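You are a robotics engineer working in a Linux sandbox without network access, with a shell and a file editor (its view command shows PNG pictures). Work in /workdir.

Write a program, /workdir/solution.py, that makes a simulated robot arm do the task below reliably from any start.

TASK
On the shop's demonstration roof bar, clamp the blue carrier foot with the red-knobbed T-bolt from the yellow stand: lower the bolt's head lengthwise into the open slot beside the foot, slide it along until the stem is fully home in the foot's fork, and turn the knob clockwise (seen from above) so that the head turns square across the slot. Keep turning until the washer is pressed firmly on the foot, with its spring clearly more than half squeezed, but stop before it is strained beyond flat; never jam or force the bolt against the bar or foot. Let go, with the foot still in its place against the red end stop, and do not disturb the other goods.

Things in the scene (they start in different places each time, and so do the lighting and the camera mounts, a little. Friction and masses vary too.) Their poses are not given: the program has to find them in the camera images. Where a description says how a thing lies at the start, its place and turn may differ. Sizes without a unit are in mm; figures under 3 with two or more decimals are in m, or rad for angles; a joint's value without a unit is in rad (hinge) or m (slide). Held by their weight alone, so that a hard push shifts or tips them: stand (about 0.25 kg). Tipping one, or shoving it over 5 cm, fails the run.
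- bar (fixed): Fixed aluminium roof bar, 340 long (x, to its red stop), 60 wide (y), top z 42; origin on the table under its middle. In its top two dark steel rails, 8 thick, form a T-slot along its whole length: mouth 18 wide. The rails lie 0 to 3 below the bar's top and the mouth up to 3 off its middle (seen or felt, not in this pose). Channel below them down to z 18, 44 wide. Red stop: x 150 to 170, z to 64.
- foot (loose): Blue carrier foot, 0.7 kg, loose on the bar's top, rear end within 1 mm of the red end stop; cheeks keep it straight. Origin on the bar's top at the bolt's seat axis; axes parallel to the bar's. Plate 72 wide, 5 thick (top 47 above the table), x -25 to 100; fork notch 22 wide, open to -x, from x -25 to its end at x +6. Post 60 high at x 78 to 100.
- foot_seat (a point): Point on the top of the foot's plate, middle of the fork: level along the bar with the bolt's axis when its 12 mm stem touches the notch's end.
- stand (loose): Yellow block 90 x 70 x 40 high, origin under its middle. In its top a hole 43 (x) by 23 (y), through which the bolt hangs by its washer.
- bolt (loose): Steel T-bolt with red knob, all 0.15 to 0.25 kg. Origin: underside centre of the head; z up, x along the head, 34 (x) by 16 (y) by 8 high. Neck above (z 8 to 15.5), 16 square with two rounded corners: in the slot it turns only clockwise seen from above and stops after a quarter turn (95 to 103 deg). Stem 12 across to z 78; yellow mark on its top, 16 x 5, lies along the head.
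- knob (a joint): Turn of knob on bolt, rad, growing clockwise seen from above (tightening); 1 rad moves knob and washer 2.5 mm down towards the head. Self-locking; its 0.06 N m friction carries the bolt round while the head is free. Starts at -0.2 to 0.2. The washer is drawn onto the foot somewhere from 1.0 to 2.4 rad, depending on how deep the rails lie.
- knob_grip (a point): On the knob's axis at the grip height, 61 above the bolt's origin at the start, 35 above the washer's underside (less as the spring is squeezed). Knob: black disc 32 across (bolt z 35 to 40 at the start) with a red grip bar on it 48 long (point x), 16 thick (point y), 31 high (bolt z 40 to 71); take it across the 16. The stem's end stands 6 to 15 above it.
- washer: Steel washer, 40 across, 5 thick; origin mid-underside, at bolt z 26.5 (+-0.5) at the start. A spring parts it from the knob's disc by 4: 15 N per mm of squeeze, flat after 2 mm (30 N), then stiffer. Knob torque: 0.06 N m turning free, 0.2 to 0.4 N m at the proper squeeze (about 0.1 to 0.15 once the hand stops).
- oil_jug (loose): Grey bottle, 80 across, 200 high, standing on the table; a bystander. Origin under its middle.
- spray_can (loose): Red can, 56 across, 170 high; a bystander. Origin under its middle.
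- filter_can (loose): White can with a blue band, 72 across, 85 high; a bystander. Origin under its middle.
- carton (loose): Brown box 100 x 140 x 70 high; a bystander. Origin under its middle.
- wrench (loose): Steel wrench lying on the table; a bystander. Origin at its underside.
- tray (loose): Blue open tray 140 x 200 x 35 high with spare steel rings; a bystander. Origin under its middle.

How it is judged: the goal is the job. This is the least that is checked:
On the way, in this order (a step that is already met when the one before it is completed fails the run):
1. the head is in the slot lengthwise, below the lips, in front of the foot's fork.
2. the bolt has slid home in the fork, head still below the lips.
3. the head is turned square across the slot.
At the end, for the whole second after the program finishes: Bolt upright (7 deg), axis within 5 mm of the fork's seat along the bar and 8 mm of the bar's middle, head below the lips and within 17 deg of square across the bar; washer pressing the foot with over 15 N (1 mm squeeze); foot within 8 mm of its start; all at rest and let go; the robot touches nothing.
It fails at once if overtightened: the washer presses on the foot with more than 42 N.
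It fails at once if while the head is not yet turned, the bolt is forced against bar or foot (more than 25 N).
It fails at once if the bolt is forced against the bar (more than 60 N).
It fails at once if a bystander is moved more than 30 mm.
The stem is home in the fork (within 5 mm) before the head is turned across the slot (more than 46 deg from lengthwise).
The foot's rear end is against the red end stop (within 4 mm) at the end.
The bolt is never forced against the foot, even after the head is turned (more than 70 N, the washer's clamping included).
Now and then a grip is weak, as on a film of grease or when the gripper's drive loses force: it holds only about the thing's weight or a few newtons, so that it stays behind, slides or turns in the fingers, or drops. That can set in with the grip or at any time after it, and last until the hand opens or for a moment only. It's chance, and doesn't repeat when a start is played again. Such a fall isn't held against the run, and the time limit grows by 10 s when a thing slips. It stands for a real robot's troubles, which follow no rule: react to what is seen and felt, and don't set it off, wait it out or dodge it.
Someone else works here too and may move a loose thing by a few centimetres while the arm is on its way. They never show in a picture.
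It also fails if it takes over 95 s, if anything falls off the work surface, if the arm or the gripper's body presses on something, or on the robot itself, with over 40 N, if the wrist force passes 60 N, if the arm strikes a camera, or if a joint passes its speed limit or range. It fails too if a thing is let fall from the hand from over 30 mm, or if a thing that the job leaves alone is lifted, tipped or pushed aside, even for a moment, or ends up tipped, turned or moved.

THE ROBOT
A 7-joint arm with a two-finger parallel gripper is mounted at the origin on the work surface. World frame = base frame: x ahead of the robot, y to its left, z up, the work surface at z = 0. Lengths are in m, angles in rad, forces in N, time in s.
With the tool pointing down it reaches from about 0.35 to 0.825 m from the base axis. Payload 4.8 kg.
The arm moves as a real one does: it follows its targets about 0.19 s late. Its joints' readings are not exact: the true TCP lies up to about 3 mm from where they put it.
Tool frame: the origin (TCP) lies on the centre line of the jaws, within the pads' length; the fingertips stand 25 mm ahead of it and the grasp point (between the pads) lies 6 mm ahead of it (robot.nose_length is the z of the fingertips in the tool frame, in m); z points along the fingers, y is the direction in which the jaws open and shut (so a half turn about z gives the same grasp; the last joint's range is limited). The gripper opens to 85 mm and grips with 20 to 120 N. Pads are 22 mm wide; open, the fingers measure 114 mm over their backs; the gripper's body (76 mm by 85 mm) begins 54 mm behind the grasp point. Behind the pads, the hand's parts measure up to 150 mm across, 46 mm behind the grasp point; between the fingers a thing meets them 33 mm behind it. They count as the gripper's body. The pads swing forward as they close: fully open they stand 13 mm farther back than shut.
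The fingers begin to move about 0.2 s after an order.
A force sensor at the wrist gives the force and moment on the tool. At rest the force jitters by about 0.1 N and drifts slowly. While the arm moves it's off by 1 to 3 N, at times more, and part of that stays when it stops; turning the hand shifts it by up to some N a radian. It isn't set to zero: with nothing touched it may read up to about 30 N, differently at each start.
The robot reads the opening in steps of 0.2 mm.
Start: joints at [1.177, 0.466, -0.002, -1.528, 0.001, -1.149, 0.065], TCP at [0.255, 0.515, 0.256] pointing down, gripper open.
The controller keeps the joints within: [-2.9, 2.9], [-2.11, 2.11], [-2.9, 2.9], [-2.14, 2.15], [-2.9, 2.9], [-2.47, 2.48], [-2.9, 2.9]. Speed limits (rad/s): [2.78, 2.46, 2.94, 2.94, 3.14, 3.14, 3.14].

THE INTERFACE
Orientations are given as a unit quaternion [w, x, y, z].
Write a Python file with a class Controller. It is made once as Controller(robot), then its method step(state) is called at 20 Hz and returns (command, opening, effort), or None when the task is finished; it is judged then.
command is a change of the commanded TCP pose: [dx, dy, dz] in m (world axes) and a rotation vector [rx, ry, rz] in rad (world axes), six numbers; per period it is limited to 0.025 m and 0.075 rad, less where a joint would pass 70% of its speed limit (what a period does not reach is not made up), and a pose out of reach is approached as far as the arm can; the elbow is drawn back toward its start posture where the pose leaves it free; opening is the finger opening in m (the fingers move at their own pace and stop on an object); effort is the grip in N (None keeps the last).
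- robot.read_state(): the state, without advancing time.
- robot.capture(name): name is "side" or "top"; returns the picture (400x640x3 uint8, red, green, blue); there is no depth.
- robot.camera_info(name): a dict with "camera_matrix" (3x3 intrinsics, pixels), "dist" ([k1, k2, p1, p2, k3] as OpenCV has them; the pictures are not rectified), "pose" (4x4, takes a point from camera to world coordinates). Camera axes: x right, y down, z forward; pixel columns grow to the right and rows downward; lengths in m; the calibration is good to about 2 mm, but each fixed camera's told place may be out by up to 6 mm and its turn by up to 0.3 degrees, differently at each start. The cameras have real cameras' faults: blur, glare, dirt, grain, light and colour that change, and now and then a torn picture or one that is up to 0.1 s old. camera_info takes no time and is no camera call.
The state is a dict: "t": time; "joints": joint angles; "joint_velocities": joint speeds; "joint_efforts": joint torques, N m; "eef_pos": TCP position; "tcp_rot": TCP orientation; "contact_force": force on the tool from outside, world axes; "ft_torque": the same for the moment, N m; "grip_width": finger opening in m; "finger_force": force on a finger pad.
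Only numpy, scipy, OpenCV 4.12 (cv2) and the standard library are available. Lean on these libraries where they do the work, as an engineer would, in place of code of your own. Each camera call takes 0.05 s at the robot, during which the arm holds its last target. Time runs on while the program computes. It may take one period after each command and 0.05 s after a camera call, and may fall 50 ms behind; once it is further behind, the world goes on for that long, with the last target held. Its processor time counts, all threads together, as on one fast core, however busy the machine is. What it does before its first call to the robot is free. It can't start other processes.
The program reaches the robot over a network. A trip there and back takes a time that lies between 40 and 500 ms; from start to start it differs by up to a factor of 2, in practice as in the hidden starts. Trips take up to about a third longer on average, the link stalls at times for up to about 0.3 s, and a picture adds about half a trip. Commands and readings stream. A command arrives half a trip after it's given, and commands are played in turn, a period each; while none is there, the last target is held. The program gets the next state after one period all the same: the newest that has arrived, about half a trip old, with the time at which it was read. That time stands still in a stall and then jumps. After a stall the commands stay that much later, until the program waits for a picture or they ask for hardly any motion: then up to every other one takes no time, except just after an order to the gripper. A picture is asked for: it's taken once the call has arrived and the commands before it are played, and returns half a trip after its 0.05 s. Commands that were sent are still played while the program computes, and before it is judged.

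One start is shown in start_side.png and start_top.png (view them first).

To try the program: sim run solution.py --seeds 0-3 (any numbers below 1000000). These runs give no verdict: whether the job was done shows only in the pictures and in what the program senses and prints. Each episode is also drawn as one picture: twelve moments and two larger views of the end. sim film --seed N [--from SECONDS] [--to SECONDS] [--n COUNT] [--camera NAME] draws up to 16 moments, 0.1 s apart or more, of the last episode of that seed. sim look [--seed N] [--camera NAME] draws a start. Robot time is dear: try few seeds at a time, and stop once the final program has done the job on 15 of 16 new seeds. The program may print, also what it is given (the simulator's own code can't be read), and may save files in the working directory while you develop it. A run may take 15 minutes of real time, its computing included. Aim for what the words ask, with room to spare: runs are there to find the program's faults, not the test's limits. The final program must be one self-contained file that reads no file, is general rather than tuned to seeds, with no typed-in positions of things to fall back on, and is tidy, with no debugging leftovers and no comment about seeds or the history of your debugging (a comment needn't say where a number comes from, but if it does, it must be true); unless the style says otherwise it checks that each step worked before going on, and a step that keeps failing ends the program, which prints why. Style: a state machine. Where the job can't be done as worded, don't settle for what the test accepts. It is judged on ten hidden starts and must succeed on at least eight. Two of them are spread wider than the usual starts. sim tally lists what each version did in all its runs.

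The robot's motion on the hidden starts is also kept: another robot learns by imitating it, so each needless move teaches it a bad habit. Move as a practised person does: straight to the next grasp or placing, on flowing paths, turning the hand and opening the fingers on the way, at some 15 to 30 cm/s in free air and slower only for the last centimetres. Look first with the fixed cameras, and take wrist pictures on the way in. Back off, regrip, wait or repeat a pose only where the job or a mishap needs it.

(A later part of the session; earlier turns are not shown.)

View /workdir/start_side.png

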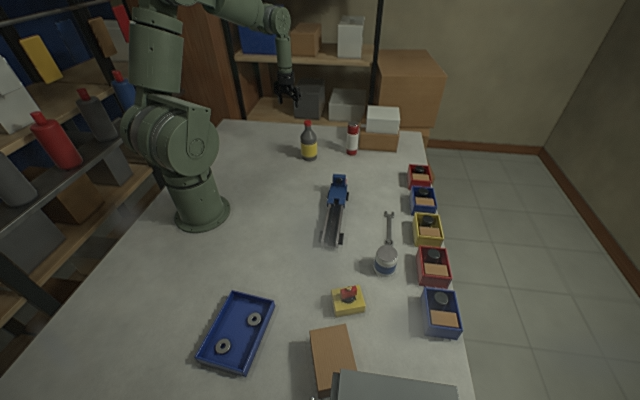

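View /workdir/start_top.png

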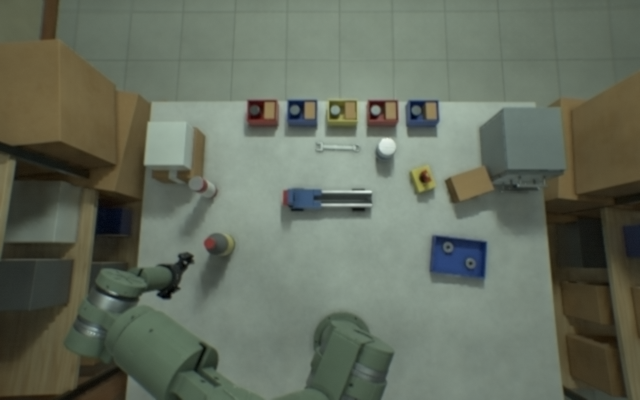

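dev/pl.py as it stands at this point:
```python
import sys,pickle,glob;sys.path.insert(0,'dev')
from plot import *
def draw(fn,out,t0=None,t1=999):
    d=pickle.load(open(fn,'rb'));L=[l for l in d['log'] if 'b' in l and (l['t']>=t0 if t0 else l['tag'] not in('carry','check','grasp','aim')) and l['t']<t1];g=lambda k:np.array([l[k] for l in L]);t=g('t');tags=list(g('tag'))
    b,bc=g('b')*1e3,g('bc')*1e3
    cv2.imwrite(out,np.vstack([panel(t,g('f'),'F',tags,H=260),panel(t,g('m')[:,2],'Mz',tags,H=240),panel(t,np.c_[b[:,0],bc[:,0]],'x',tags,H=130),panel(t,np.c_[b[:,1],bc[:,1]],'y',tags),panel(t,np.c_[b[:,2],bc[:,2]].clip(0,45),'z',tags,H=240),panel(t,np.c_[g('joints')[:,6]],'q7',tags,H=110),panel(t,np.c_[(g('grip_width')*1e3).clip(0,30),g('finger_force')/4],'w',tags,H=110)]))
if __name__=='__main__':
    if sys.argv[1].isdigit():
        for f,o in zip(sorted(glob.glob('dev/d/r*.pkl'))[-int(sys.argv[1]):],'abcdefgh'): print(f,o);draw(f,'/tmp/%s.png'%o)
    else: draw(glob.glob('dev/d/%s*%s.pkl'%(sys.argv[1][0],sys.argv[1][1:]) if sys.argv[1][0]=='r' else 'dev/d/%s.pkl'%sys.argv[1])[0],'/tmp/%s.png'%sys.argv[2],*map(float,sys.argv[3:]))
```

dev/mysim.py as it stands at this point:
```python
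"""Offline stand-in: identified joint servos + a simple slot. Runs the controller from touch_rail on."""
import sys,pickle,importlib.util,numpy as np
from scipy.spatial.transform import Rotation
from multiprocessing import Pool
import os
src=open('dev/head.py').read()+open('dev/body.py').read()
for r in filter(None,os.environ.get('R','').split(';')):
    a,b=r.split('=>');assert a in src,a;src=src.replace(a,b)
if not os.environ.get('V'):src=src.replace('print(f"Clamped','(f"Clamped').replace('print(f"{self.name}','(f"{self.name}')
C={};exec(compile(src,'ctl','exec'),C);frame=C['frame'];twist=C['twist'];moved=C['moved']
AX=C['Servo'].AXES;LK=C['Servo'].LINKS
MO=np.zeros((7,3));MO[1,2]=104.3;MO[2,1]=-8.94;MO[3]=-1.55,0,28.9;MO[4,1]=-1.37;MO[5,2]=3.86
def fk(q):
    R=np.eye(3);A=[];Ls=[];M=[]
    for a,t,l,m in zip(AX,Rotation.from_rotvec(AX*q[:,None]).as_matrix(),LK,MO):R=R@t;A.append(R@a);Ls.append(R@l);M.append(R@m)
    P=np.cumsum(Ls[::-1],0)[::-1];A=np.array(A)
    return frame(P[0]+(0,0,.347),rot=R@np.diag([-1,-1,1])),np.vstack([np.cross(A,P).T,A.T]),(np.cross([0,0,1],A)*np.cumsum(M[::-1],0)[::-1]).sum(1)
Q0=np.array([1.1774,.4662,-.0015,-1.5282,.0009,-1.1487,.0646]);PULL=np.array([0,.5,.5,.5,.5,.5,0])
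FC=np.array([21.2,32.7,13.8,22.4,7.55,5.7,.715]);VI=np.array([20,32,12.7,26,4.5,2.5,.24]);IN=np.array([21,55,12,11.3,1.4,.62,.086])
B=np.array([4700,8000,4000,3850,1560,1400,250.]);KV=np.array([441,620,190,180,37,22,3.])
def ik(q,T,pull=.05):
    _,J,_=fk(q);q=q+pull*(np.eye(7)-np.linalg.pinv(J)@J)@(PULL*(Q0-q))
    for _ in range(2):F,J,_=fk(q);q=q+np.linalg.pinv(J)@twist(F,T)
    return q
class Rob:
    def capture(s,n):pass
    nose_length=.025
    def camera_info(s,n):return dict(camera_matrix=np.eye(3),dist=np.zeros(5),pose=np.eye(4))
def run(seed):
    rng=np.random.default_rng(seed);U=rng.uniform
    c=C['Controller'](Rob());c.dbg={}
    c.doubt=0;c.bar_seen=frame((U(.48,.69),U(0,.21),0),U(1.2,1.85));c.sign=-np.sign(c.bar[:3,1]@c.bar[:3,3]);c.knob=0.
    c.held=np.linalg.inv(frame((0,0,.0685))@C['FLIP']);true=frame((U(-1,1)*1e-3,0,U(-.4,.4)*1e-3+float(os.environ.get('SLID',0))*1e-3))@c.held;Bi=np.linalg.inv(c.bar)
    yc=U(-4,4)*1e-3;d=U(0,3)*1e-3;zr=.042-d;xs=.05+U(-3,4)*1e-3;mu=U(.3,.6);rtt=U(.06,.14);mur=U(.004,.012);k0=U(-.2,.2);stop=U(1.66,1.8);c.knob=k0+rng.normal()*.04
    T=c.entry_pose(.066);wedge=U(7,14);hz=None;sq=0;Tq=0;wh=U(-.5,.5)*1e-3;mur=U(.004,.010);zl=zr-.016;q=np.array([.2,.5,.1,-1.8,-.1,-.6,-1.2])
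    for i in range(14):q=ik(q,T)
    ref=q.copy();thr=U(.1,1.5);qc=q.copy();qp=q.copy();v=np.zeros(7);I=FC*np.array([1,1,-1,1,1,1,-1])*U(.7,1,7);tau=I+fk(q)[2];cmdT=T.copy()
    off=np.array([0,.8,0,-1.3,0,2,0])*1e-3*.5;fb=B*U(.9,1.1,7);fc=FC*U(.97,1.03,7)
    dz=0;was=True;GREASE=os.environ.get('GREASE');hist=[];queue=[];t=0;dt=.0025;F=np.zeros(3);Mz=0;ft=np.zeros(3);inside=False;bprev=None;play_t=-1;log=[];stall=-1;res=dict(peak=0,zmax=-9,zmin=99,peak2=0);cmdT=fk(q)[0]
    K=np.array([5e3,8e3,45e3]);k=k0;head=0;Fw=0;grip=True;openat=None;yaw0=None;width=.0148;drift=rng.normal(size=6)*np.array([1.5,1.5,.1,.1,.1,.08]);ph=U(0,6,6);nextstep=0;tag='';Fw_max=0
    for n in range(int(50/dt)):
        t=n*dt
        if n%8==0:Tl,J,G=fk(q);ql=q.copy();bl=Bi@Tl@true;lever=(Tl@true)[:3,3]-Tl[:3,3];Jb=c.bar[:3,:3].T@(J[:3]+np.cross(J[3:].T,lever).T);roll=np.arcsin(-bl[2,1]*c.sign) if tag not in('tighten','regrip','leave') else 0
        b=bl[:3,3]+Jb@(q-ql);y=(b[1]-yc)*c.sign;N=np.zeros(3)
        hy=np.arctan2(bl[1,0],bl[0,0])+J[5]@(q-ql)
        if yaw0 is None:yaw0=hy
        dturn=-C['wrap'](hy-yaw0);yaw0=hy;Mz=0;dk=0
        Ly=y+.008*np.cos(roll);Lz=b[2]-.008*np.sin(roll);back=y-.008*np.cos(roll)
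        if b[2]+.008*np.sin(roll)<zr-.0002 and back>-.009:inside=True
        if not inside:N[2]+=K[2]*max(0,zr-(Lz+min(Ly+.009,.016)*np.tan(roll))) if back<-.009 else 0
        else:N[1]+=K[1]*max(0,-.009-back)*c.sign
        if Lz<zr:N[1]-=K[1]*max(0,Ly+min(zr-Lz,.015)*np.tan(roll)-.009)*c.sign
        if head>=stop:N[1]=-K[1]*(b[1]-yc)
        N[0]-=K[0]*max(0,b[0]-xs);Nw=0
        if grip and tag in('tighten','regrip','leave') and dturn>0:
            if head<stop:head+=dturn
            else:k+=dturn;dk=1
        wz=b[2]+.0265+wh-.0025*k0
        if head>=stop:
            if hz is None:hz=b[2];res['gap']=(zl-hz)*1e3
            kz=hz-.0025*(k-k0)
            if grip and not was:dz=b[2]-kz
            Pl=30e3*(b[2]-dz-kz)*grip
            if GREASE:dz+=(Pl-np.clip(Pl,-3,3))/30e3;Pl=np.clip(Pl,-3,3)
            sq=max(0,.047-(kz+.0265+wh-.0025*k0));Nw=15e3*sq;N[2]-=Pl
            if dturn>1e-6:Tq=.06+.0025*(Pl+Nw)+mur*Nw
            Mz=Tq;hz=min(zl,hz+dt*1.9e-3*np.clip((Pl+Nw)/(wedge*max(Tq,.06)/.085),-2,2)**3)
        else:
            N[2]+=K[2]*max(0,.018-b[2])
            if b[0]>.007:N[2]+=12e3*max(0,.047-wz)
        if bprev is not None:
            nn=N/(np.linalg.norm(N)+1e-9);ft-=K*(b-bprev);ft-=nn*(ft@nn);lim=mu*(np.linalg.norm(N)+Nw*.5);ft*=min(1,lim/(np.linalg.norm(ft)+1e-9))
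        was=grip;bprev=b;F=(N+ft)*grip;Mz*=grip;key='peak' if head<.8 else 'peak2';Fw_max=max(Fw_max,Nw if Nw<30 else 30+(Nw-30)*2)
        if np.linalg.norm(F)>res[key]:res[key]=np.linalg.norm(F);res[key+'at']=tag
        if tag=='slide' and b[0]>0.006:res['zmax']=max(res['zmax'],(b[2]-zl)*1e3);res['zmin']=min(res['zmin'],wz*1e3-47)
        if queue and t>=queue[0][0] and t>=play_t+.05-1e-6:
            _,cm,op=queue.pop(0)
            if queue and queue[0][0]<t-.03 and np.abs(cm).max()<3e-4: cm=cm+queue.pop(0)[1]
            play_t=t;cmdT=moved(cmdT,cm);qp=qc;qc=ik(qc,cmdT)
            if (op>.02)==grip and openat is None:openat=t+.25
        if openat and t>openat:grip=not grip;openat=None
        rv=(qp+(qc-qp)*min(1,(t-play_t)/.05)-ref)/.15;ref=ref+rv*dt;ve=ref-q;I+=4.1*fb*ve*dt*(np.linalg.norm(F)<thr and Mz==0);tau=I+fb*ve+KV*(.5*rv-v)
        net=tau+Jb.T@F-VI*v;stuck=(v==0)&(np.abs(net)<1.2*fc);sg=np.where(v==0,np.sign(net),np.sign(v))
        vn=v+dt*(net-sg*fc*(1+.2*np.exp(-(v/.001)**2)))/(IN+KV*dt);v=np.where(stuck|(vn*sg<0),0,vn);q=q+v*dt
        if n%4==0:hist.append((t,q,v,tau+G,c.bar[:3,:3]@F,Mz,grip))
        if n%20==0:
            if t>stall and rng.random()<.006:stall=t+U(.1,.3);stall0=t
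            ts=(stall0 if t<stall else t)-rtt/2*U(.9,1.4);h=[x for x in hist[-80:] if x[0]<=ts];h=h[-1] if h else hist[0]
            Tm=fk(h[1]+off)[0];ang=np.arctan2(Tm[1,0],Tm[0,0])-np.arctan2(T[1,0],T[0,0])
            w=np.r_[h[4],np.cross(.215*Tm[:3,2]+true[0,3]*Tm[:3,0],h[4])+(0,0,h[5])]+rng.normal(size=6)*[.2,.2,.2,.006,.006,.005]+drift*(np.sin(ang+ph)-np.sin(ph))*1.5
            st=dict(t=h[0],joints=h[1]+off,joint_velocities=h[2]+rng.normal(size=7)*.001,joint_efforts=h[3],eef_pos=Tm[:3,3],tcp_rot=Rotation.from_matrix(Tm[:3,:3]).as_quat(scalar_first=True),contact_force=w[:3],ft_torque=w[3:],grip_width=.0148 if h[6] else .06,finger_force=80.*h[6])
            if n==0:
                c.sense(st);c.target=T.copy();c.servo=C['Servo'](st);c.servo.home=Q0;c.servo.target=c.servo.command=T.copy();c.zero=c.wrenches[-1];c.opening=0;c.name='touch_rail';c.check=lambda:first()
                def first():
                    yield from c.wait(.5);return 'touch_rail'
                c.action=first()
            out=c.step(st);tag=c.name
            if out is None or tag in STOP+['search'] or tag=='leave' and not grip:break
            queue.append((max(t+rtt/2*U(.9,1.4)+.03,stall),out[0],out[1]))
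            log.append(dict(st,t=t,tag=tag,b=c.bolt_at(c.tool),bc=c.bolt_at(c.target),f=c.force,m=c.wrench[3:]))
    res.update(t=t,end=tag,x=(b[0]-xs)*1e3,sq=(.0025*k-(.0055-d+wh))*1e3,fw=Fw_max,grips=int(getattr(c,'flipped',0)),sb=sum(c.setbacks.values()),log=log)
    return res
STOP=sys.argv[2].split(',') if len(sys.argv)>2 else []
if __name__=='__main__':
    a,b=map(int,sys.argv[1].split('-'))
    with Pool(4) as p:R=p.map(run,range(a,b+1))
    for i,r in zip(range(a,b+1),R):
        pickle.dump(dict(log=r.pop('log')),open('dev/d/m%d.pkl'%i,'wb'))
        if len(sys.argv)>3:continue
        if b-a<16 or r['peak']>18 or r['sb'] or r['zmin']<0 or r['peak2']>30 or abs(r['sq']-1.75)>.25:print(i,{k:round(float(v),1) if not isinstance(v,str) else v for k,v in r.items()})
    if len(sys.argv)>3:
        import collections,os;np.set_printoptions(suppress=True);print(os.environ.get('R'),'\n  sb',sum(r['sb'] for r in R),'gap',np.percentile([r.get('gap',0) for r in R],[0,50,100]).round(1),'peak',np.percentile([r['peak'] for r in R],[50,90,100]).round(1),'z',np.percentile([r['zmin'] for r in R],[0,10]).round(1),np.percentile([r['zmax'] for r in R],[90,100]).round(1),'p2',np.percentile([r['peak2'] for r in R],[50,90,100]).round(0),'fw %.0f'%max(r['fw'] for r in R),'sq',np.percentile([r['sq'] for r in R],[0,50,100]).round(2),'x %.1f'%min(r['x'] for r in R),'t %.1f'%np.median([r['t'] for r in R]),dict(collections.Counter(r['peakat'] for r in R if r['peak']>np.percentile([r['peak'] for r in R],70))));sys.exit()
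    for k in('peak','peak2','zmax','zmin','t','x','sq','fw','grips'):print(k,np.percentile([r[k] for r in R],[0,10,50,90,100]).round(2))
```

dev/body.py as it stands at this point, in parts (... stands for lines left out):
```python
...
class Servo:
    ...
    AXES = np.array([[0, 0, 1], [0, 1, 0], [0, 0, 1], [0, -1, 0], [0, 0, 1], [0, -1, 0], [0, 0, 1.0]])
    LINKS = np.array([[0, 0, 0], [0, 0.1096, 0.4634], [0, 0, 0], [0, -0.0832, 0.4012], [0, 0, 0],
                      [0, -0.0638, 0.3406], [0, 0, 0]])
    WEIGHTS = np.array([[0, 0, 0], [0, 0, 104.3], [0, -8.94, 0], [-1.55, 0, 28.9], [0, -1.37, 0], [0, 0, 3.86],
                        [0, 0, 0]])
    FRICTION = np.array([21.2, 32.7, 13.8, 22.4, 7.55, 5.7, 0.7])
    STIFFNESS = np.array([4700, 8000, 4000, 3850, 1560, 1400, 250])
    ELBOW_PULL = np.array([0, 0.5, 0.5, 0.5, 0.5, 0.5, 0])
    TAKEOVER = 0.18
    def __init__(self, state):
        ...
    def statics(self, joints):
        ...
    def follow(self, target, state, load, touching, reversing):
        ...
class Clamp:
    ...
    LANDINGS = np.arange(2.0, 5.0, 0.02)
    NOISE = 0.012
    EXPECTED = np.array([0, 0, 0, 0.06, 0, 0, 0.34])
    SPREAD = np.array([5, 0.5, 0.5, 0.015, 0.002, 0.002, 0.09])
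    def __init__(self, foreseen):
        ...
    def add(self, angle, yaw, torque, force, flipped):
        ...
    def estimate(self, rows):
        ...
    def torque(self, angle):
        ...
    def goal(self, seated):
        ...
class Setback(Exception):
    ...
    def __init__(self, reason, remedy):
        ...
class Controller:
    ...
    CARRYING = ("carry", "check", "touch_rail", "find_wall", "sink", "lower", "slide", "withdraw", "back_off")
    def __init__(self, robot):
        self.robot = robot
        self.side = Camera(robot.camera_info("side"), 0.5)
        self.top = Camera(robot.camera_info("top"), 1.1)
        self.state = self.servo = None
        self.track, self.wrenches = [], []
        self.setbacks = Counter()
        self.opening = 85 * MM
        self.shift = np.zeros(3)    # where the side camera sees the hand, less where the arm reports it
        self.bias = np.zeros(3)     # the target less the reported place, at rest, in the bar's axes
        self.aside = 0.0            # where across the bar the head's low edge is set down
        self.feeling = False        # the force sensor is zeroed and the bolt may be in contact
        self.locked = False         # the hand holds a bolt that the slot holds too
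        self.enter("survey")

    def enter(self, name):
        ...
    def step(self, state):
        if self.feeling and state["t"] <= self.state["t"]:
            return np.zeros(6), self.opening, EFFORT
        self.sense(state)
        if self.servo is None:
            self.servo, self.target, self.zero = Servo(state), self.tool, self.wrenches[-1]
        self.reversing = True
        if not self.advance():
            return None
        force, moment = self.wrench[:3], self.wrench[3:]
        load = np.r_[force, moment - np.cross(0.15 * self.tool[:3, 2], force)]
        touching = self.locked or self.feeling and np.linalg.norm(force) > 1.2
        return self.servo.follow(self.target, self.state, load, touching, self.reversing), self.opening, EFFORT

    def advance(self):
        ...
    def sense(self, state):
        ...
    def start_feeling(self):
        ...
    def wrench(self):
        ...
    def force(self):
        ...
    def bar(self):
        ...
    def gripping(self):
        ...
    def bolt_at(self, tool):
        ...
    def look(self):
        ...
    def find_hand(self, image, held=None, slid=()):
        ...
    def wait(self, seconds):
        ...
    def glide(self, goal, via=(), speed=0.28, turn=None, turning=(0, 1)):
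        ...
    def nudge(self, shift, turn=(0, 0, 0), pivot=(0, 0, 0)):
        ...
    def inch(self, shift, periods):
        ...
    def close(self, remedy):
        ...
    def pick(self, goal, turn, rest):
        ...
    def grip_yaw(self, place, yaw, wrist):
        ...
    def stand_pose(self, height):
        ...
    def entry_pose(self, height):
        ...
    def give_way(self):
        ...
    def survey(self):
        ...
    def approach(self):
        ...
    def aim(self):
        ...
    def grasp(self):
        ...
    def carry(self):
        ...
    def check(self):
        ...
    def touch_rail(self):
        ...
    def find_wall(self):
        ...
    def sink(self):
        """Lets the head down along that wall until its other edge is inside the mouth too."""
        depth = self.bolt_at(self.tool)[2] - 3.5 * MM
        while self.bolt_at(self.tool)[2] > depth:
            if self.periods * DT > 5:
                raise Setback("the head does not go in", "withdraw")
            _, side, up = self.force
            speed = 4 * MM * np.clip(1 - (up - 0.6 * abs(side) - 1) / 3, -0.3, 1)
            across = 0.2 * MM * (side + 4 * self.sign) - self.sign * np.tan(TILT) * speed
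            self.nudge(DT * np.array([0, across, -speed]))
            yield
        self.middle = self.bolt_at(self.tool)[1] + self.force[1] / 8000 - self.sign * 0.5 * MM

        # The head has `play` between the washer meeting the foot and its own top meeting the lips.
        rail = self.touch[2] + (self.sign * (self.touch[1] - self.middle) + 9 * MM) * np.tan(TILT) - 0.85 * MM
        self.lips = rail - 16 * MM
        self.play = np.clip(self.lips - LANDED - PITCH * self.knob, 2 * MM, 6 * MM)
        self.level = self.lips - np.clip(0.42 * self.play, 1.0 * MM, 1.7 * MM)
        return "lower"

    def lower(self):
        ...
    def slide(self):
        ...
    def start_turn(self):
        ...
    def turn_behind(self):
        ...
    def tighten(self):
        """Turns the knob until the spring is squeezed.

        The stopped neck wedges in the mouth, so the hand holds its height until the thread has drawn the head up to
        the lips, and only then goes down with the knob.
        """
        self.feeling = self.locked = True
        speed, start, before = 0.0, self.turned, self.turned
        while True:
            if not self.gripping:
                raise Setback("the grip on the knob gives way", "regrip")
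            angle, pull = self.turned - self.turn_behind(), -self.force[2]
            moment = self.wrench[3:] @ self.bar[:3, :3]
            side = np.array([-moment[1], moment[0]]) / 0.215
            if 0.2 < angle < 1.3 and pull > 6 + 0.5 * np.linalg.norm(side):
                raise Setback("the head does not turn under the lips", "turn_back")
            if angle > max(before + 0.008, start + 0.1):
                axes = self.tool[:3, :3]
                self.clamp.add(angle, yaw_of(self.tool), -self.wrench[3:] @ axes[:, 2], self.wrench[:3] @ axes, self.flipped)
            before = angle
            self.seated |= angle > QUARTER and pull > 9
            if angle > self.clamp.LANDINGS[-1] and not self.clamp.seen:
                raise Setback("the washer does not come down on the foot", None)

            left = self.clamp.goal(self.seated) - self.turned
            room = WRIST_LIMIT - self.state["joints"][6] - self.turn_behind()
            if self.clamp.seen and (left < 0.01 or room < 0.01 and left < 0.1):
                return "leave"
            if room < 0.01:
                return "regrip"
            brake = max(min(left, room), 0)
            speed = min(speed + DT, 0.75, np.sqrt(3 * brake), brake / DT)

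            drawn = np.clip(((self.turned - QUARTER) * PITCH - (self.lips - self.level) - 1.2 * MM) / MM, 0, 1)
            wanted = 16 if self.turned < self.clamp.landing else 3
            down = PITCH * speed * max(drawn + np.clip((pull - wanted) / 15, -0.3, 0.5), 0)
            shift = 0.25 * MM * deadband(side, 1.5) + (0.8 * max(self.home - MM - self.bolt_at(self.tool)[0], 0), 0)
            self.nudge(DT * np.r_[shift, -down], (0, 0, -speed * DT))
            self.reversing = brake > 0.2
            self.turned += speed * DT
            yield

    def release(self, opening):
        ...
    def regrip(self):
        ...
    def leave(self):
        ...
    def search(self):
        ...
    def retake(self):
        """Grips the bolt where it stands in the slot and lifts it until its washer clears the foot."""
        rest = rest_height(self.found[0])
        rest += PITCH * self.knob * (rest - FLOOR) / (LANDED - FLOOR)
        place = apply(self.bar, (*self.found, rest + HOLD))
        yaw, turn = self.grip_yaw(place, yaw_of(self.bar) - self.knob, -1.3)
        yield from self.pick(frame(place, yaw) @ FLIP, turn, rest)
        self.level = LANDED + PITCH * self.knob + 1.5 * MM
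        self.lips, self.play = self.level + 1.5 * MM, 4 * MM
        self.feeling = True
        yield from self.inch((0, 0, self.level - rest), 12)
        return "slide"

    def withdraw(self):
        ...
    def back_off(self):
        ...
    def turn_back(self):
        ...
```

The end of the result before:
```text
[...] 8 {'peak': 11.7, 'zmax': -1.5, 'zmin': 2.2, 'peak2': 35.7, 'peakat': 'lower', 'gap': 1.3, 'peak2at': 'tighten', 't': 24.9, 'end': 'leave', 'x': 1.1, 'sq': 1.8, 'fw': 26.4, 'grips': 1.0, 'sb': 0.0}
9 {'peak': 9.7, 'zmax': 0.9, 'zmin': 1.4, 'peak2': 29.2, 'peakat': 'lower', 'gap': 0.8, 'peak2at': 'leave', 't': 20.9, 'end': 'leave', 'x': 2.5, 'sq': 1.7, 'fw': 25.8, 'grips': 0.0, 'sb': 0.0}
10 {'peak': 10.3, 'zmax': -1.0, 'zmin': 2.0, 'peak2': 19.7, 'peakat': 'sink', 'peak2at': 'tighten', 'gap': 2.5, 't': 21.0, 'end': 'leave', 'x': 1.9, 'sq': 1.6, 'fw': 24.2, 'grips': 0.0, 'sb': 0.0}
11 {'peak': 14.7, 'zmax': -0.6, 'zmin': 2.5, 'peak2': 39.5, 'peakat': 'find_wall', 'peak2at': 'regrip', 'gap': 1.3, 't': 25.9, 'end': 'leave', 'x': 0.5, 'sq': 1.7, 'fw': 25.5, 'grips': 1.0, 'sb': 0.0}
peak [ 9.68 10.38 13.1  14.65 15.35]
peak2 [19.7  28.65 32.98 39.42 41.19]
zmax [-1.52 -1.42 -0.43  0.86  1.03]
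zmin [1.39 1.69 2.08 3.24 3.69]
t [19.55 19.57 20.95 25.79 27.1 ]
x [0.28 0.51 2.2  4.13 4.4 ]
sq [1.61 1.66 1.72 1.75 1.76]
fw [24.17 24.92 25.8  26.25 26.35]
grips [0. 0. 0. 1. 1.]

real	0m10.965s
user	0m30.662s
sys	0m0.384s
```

```bash
cd /workdir; export OMP_NUM_THREADS=1; python3 dev/pl.py m6 a; python3 dev/pl.py m4 b
```

View /tmp/a.png

View /tmp/b.png

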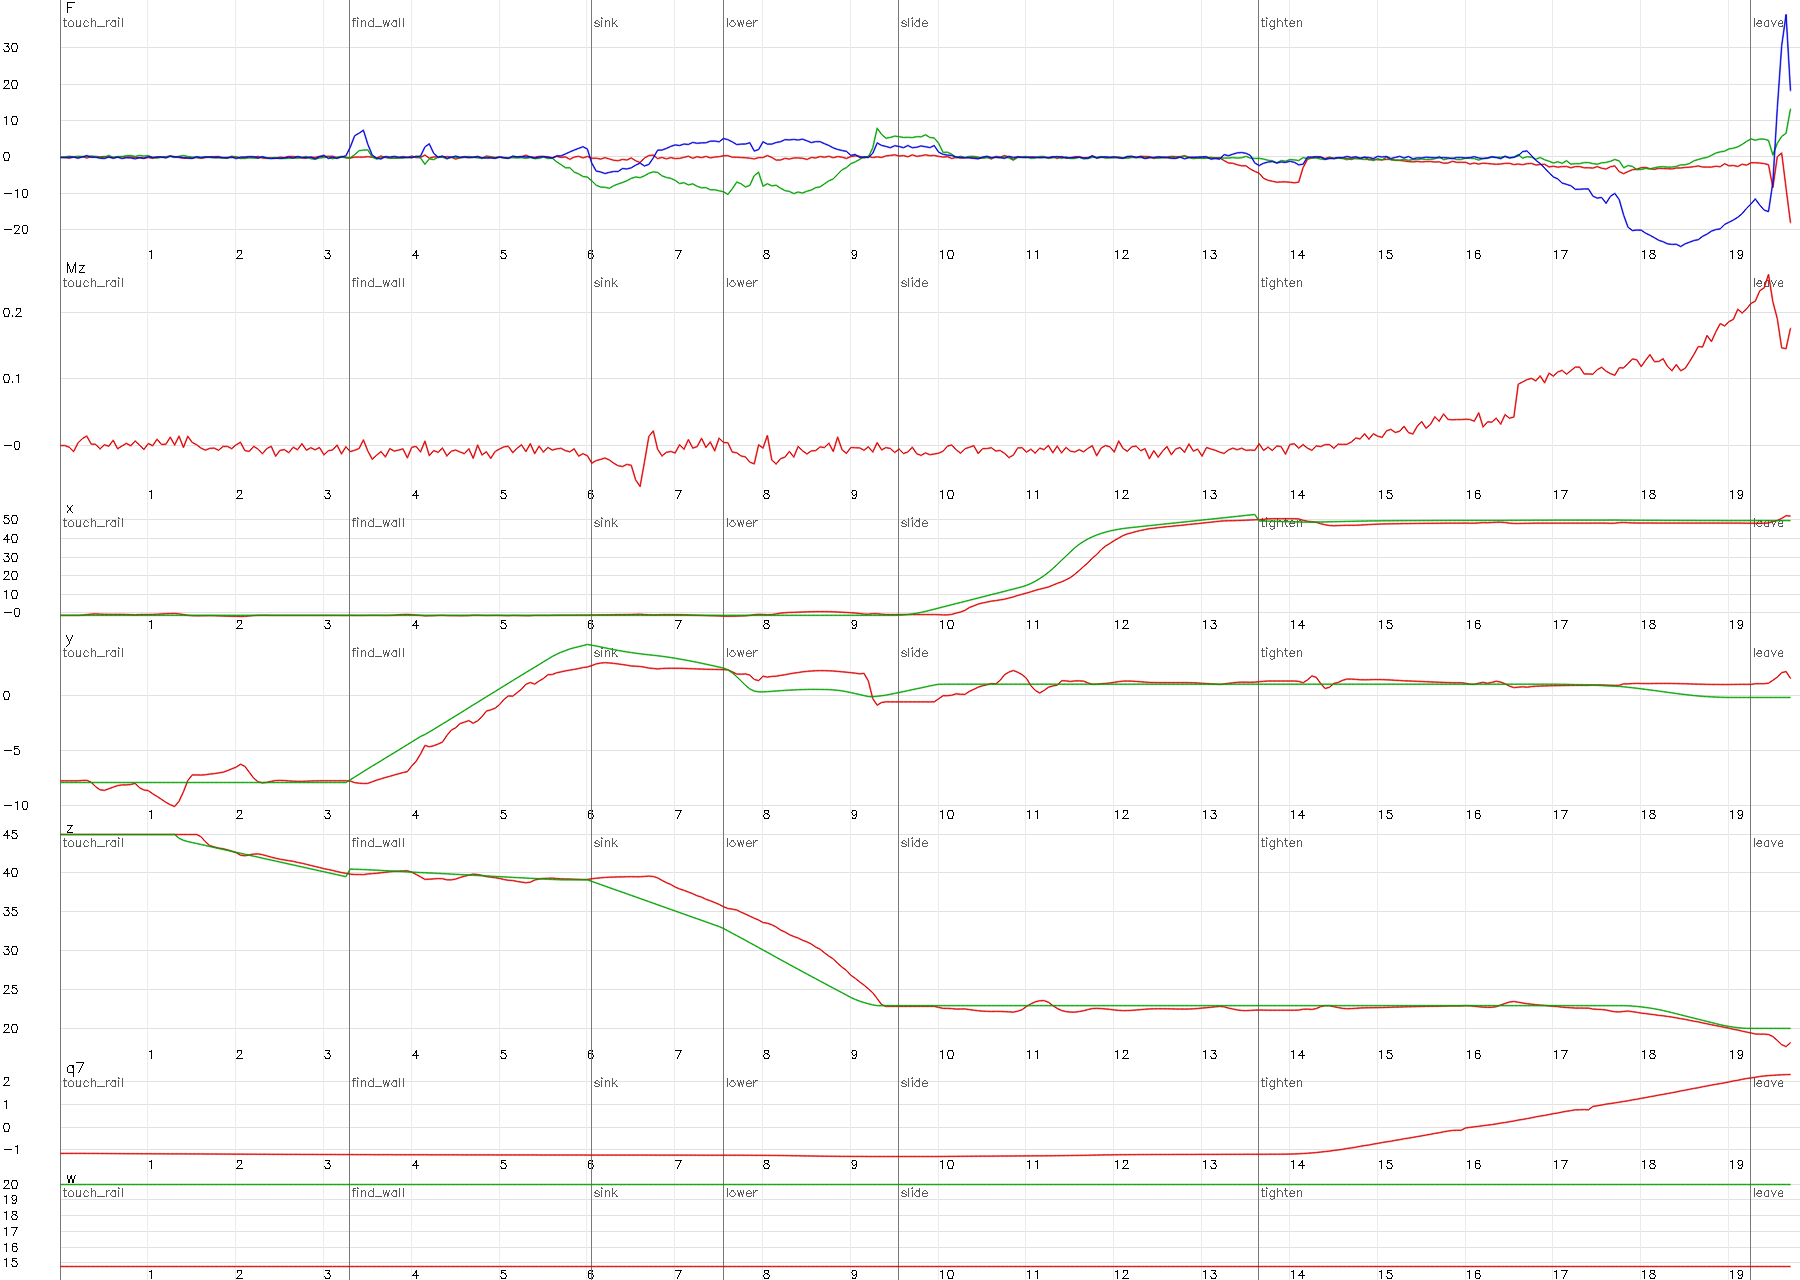

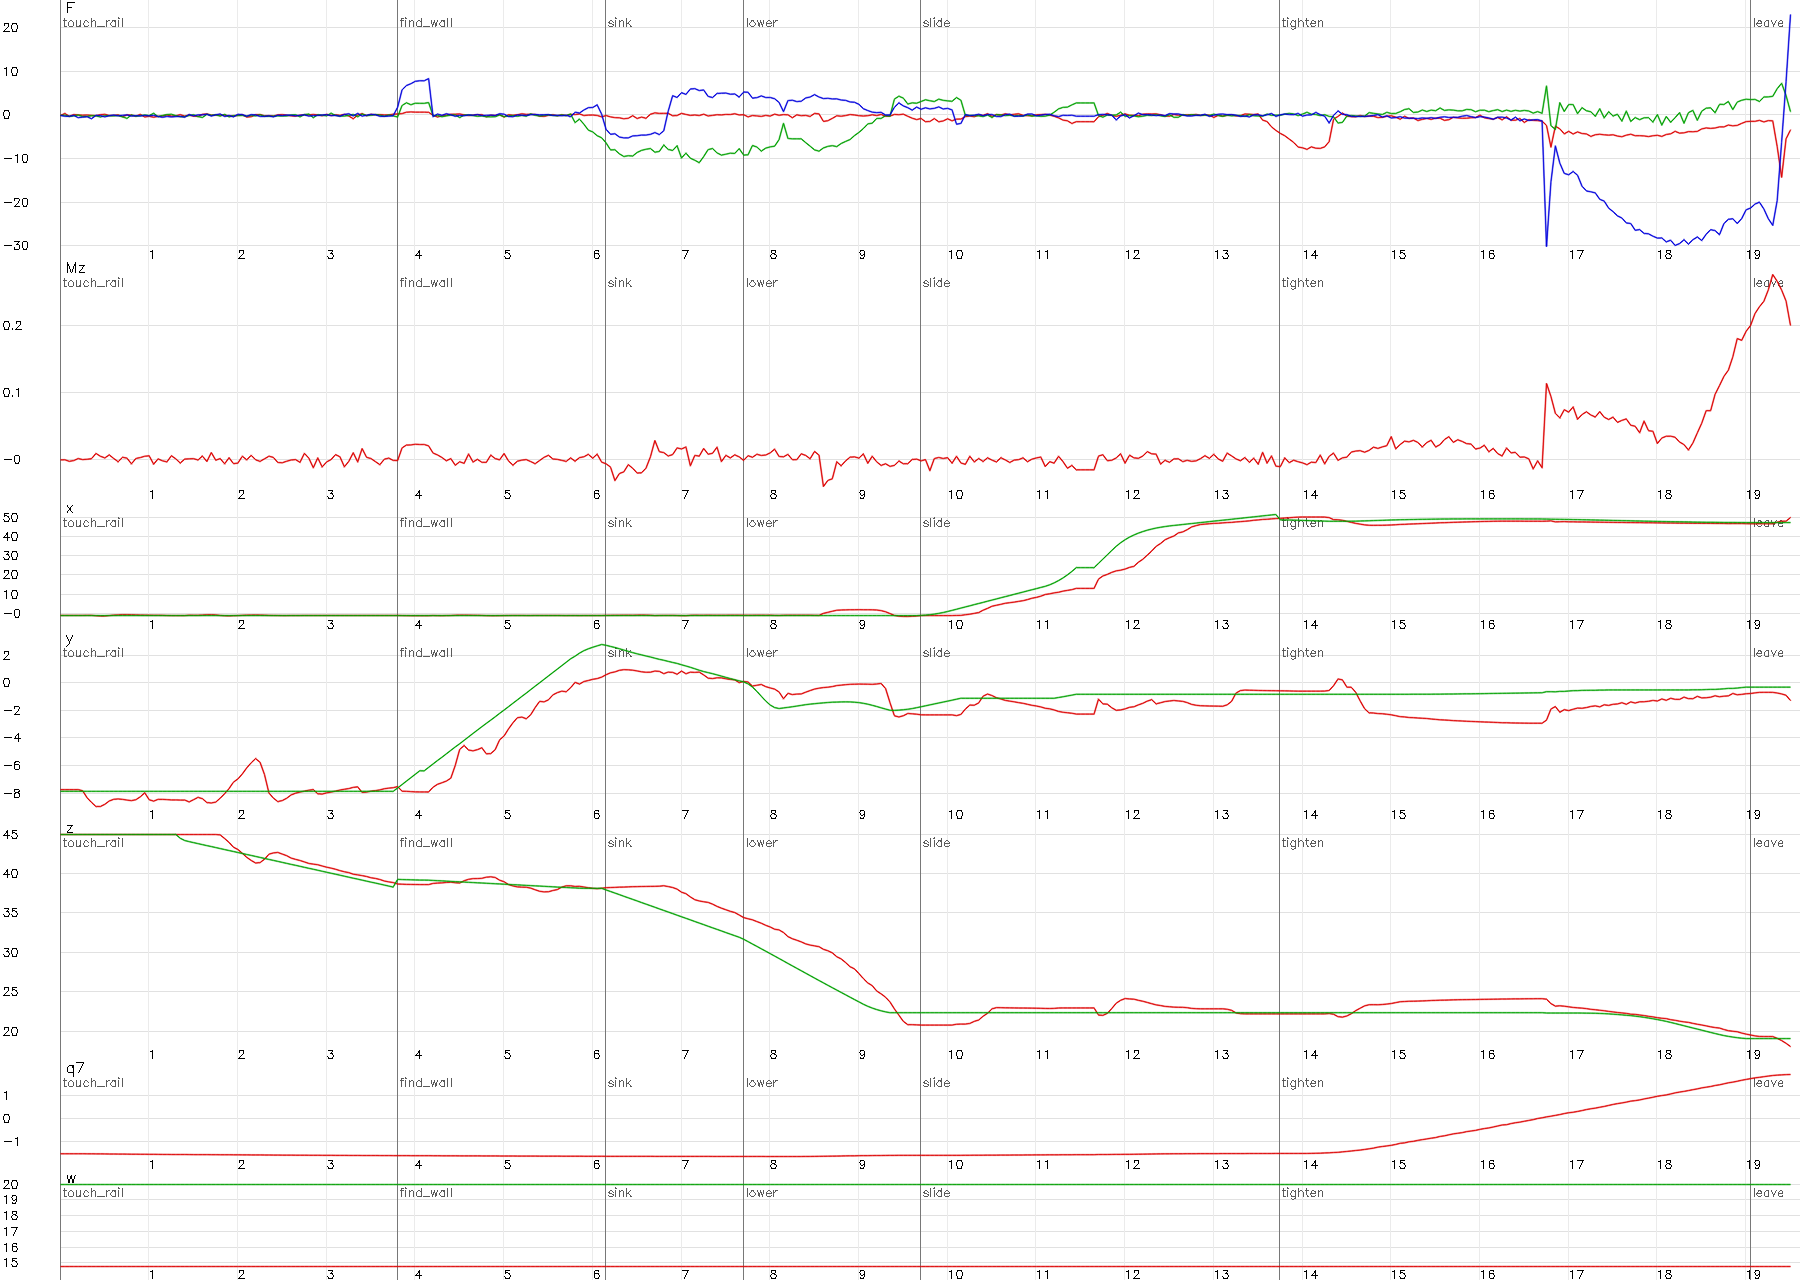

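```bash
cd /workdir; export OMP_NUM_THREADS=1; python3 - <<'E'
s=open('dev/body.py').read()
s=s.replace("""        self.locked = False         # the hand holds a bolt that the slot holds too
""","""        self.locked = False         # the hand holds a bolt that is wedged in the slot
""")
s=s.replace("""        self.reversing = True
        if not self.advance():""","""        self.reversing = True
        self.touching = self.locked or self.feeling and np.linalg.norm(self.wrench[:3]) > 1.2
        if not self.advance():""")
s=s.replace("""        touching = self.locked or self.feeling and np.linalg.norm(force) > 1.2
        return self.servo.follow(self.target, self.state, load, touching, self.reversing), self.opening, EFFORT""","""        return self.servo.follow(self.target, self.state, load, self.touching, self.reversing), self.opening, EFFORT""")
s=s.replace("self.feeling = self.locked = True\n        speed","self.feeling = True\n        speed")
s=s.replace("""            self.reversing = brake > 0.2
""","""            self.reversing, self.locked = brake > 0.2, self.turned > QUARTER + 0.1
            self.touching &= self.locked or angle < 0.25
""")
s=s.replace("np.clip(0.42 * self.play, 1.0 * MM, 1.7 * MM)","np.clip(0.5 * self.play, 1.1 * MM, 2.2 * MM)")
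open('dev/body.py','w').write(s)
E
R='np.tan(TILT) - 0.85 * MM=>np.tan(TILT);        self.target, self.command = target, moved=>        if state["t"]>18.4:np.set_printoptions(precision=2,suppress=True,linewidth=200),print(round(state["t"],2),int(reversing),self.way,self.owed,(asked*1e3).round(),load[:3].round())
        self.target, self.command = target, moved' python3 dev/mysim.py 6-6 none | head -40
```

```text
18.41 1 [ 1.  1. -1.  1.  1. -1.  1.] [ 0.  0. -0.  0.  0. -0.  0.] [ 17.  18. -35.  14.  38.  -8. 724.] [  0.  -3. -17.]
18.45 1 [ 1.  1. -1.  1.  1. -1.  1.] [ 0.  0. -0.  0.  0. -0.  0.] [ 16.  18. -35.  14.  37.  -8. 724.] [  1.  -3. -18.]
18.51 1 [ 1.  1. -1.  1.  1. -1.  1.] [ 0.  0. -0.  0.  0. -0.  0.] [ 16.  18. -34.  14.  36.  -7. 724.] [  1.  -3. -18.]
18.56 1 [ 1.  1. -1.  1.  1. -1.  1.] [ 0.  0. -0.  0.  0. -0.  0.] [ 15.  19. -32.  13.  36.  -6. 725.] [  0.  -3. -19.]
18.6 1 [ 1.  1. -1.  1.  1. -1.  1.] [ 0.  0. -0.  0.  0. -0.  0.] [ 15.  19. -32.  13.  35.  -6. 725.] [  0.  -2. -19.]
18.66 1 [ 1.  1. -1.  1.  1. -1.  1.] [ 0.  0. -0.  0.  0. -0.  0.] [ 14.  18. -31.  13.  35.  -6. 726.] [  0.  -3. -19.]
18.71 1 [ 1.  1. -1.  1.  1. -1.  1.] [ 0.  0. -0.  0.  0. -0.  0.] [ 14.  18. -30.  12.  34.  -5. 726.] [  0.  -3. -20.]
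18.76 1 [ 1.  1. -1.  1.  1. -1.  1.] [ 0.  0. -0.  0.  0. -0.  0.] [ 13.  18. -29.  12.  33.  -5. 727.] [  0.  -3. -19.]
18.81 1 [ 1.  1. -1.  1.  1. -1.  1.] [ 0.  0. -0.  0.  0. -0.  0.] [ 13.  17. -29.  12.  33.  -5. 727.] [ -0.  -2. -19.]
18.85 1 [ 1.  1. -1.  1.  1. -1.  1.] [ 0.  0. -0.  0.  0. -0.  0.] [ 13.  17. -28.  11.  32.  -5. 727.] [ -0.  -3. -19.]
18.9 0 [ 1.  1. -1.  1.  1. -1.  1.] [ 0.  0. -0.  0.  0. -0.  0.] [  7.  12. -18.   8.  22.  -2. 689.] [ -0.  -2. -18.]
18.95 0 [ 1.  1. -1.  1.  1. -1.  1.] [ 0.  0. -0.  0.  0. -0.  0.] [ -2.   4.  -0.   1.   4.   2. 621.] [ -1.  -2. -18.]
19.01 0 [ 1.  1. -1.  1.  1. -1.  1.] [ 0.  0. -0.  0.  0. -0.  0.] [-11.  -5.  19.  -5. -16.   7. 546.] [ -1.  -2. -17.]
19.05 0 [ 1.  1. -1.  1.  1. -1.  1.] [ 0.  0. -0.  0.  0. -0.  0.] [-19. -12.  35. -11. -33.  11. 485.] [ -1.  -2. -17.]
19.11 0 [ 1.  1. -1.  1.  1. -1.  1.] [ 0.  0. -0.  0.  0. -0.  0.] [-30. -22.  56. -18. -54.  16. 403.] [ -2.  -2. -16.]
19.16 0 [ 1.  1. -1.  1.  1. -1.  1.] [ 0.  0. -0.  0.  0. -0.  0.] [-40. -31.  77. -26. -75.  21. 323.] [ -3.  -2. -15.]
19.2 0 [ 1.  1. -1.  1.  1. -1.  1.] [ 0.  0. -0.  0.  0. -0.  0.] [ -66.  -55.  128.  -43. -128.   33.  118.] [ -3.  -1. -14.]
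19.25 0 [ 1.  1. -1.  1.  1. -1.  1.] [ 0.  0. -0.  0.  0. -0.  0.] [ -67.  -56.  130.  -44. -130.   34.  110.] [ -4.  -1. -12.]
19.31 0 [ 1.    1.   -0.41  1.    1.   -1.    1.  ] [ 0.  0. -0.  0.  0. -0.  0.] [ -68.  -56.  131.  -44. -132.   34.  105.] [ -4.  -1. -11.]
19.36 0 [ 0.47  0.65  0.22  1.    0.37 -1.    1.  ] [ 0.  0. -0.  0.  0. -0.  0.] [ -68.  -57.  132.  -45. -133.   35.  101.] [ -4.  -1. -13.]
19.41 0 [ 0.01  0.65  1.    0.56 -0.22 -0.55  1.  ] [ 0.  0.  0.  0.  0. -0.  0.] [ -69.  -57.  133.  -45. -134.   35.   98.] [ -4.  -1. -15.]
19.45 0 [-0.48 -0.03  1.    0.56 -0.96 -0.55  1.  ] [ 0.  0.  0.  0.  0. -0.  0.] [ -69.  -57.  134.  -45. -134.   35.   96.] [ -3.  -3. -13.]
19.51 0 [-1.   -0.95  1.    0.56 -0.96  0.27  1.  ] [ 0.  0.  0.  0.  0. -0.  0.] [ -69.  -57.  133.  -45. -134.   35.   93.] [-0. -8.  6.]
19.55 0 [-1.   -0.95  1.    0.56 -0.96  0.27  1.  ] [ 0.  0.  0.  0.  0. -0.  0.] [ -69.  -57.  132.  -45. -133.   34.   92.] [-4.  3. 17.]
19.61 0 [-1.   -0.95  1.    0.08 -0.96  0.27  1.  ] [ 0.  0.  0.  0.  0. -0.  0.] [ -68.  -56.  131.  -45. -131.   33.   89.] [-5. -3. 37.]
19.66 0 [-1.   -0.95  1.   -0.64 -0.96  0.27  1.  ] [ 0.  0.  0.  0.  0. -0.  0.] [ -67.  -54.  129.  -44. -129.   32.   87.] [-11. -12.  25.]
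19.71 1 [-1. -1.  1. -1. -1.  1.  1.] [ 0.   -0.05  0.    0.   -0.04  0.73  0.  ] [ -66.  -54.  127.  -43. -127.   31.   86.] [-17. -14.  -6.]
6 {'peak': 11.0, 'zmax': -1.0, 'zmin': 1.5, 'peak2': 36.8, 'peakat': 'lower', 'peak2at': 'leave', 'gap': 1.5, 't': 19.8, 'end': 'leave', 'x': 4.0, 'sq': 1.7, 'fw': 25.3, 'grips': 0.0, 'sb': 0.0}
peak [10.97 10.97 10.97 10.97 10.97]
peak2 [36.85 36.85 36.85 36.85 36.85]
zmax [-1.03 -1.03 -1.03 -1.03 -1.03]
zmin [1.46 1.46 1.46 1.46 1.46]
t [19.75 19.75 19.75 19.75 19.75]
x [3.98 3.98 3.98 3.98 3.98]
sq [1.69 1.69 1.69 1.69 1.69]
fw [25.31 25.31 25.31 25.31 25.31]
grips [0. 0. 0. 0. 0.]
```

```bash
cd /workdir; export OMP_NUM_THREADS=1; python3 - <<'E'
import pickle,glob,numpy as np
from scipy.spatial.transform import Rotation as R
np.set_printoptions(precision=2,suppress=True,linewidth=220)
for fn in sorted(glob.glob('dev/d/r*.pkl'))[-6:]:
    L=pickle.load(open(fn,'rb'))['log'];i=[k for k,l in enumerate(L) if l['tag']=='leave'][0];S=L[i-6:i+18]
    y=lambda M:np.arctan2(M[1,0],M[0,0]);e=y(L[i]['target']);w=lambda a:(a+np.pi)%(2*np.pi)-np.pi
    print('cmd ',np.array([w(y(l['target'])-e) for l in S]));print('meas',np.array([w(y(R.from_quat(l['tcp_rot'],scalar_first=True).as_matrix())-e) for l in S]))
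    print('ff',[int(l['finger_force']) for l in S],'order at',[l['open']>0 for l in S].index(True));print('w',np.array([l['grip_width']*1e3 for l in S[12:]]))
E
```

```text
cmd  [0. 0. 0. 0. 0. 0. 0. 0. 0. 0. 0. 0. 0. 0. 0. 0. 0. 0. 0. 0. 0. 0. 0. 0.]
meas [ 0.32  0.26  0.23  0.19  0.16  0.12  0.11  0.11  0.11  0.11  0.11  0.    0.   -0.   -0.   -0.   -0.01 -0.01 -0.01 -0.01 -0.01 -0.01 -0.01 -0.01]
ff [78, 78, 78, 78, 78, 78, 78, 78, 78, 78, 78, 80, 81, 80, 79, 78, 78, 78, 79, 0, 0, 0, 0, 0] order at 8
w [14.6  14.6  14.6  14.6  14.6  14.6  14.6  19.22 25.45 32.75 37.74 40.05]
cmd  [0.11 0.08 0.06 0.03 0.01 0.   0.   0.   0.   0.   0.   0.   0.   0.   0.   0.   0.   0.   0.   0.   0.   0.   0.   0.  ]
meas [ 0.29  0.27  0.26  0.25  0.23  0.21  0.18  0.16  0.14  0.11  0.08  0.06  0.04  0.02  0.01  0.01  0.    0.   -0.   -0.   -0.01 -0.01 -0.01 -0.01]
ff [80, 79, 78, 78, 79, 79, 79, 79, 79, 79, 78, 78, 80, 81, 80, 80, 80, 0, 0, 0, 0, 0, 0, 0] order at 8
w [14.6  14.6  14.6  14.6  14.6  16.91 24.21 32.75 39.34 39.87 40.05 40.05]
cmd  [0.1  0.07 0.05 0.03 0.01 0.   0.   0.   0.   0.   0.   0.   0.   0.   0.   0.   0.   0.   0.   0.   0.   0.   0.   0.  ]
meas [0.35 0.34 0.32 0.31 0.28 0.26 0.23 0.21 0.18 0.15 0.12 0.09 0.07 0.05 0.03 0.02 0.01 0.01 0.01 0.   0.   0.   0.   0.  ]
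ff [77, 77, 77, 78, 77, 77, 77, 77, 77, 78, 78, 78, 78, 79, 79, 79, 79, 79, 79, 0, 0, 0, 0, 0] order at 8
w [14.6  14.6  14.6  14.6  14.6  14.6  14.6  20.47 27.95 35.42 39.34 40.05]
cmd  [0.1  0.07 0.05 0.03 0.01 0.   0.   0.   0.   0.   0.   0.   0.   0.   0.   0.   0.   0.   0.   0.   0.   0.   0.   0.  ]
meas [ 0.49  0.45  0.42  0.37  0.33  0.3   0.27  0.22  0.19  0.15  0.13  0.09  0.07  0.04  0.03  0.02  0.01  0.01  0.   -0.   -0.   -0.   -0.   -0.01]
ff [80, 80, 80, 81, 81, 81, 81, 81, 82, 81, 81, 80, 80, 79, 81, 83, 85, 85, 10, 0, 0, 0, 0, 0] order at 8
w [14.6  14.6  14.6  14.6  14.6  14.6  16.02 21.72 30.26 37.74 39.87 40.05]
cmd  [0.07 0.05 0.03 0.02 0.01 0.   0.   0.   0.   0.   0.   0.   0.   0.   0.   0.   0.   0.   0.   0.   0.   0.   0.   0.  ]
meas [0.4  0.35 0.32 0.28 0.24 0.21 0.18 0.15 0.12 0.09 0.07 0.05 0.04 0.03 0.02 0.02 0.01 0.01 0.01 0.01 0.   0.   0.   0.  ]
ff [80, 80, 80, 80, 81, 82, 82, 81, 81, 80, 80, 81, 84, 84, 83, 83, 83, 0, 0, 0, 0, 0, 0, 0] order at 8
w [14.6  14.6  14.6  14.6  14.6  16.91 24.21 31.51 38.8  39.87 40.05 40.05]
cmd  [0.1  0.07 0.05 0.03 0.01 0.   0.   0.   0.   0.   0.   0.   0.   0.   0.   0.   0.   0.   0.   0.   0.   0.   0.   0.  ]
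meas [0.41 0.39 0.37 0.33 0.31 0.28 0.24 0.21 0.17 0.14 0.11 0.08 0.06 0.04 0.02 0.02 0.01 0.01 0.   0.   0.   0.   0.   0.  ]
ff [79, 79, 79, 79, 79, 79, 79, 79, 78, 78, 78, 78, 78, 78, 78, 78, 78, 0, 0, 0, 0, 0, 0, 0] order at 8
w [14.6  14.6  14.6  14.6  14.6  18.16 25.28 34.   39.34 40.05 40.05 40.05]
```

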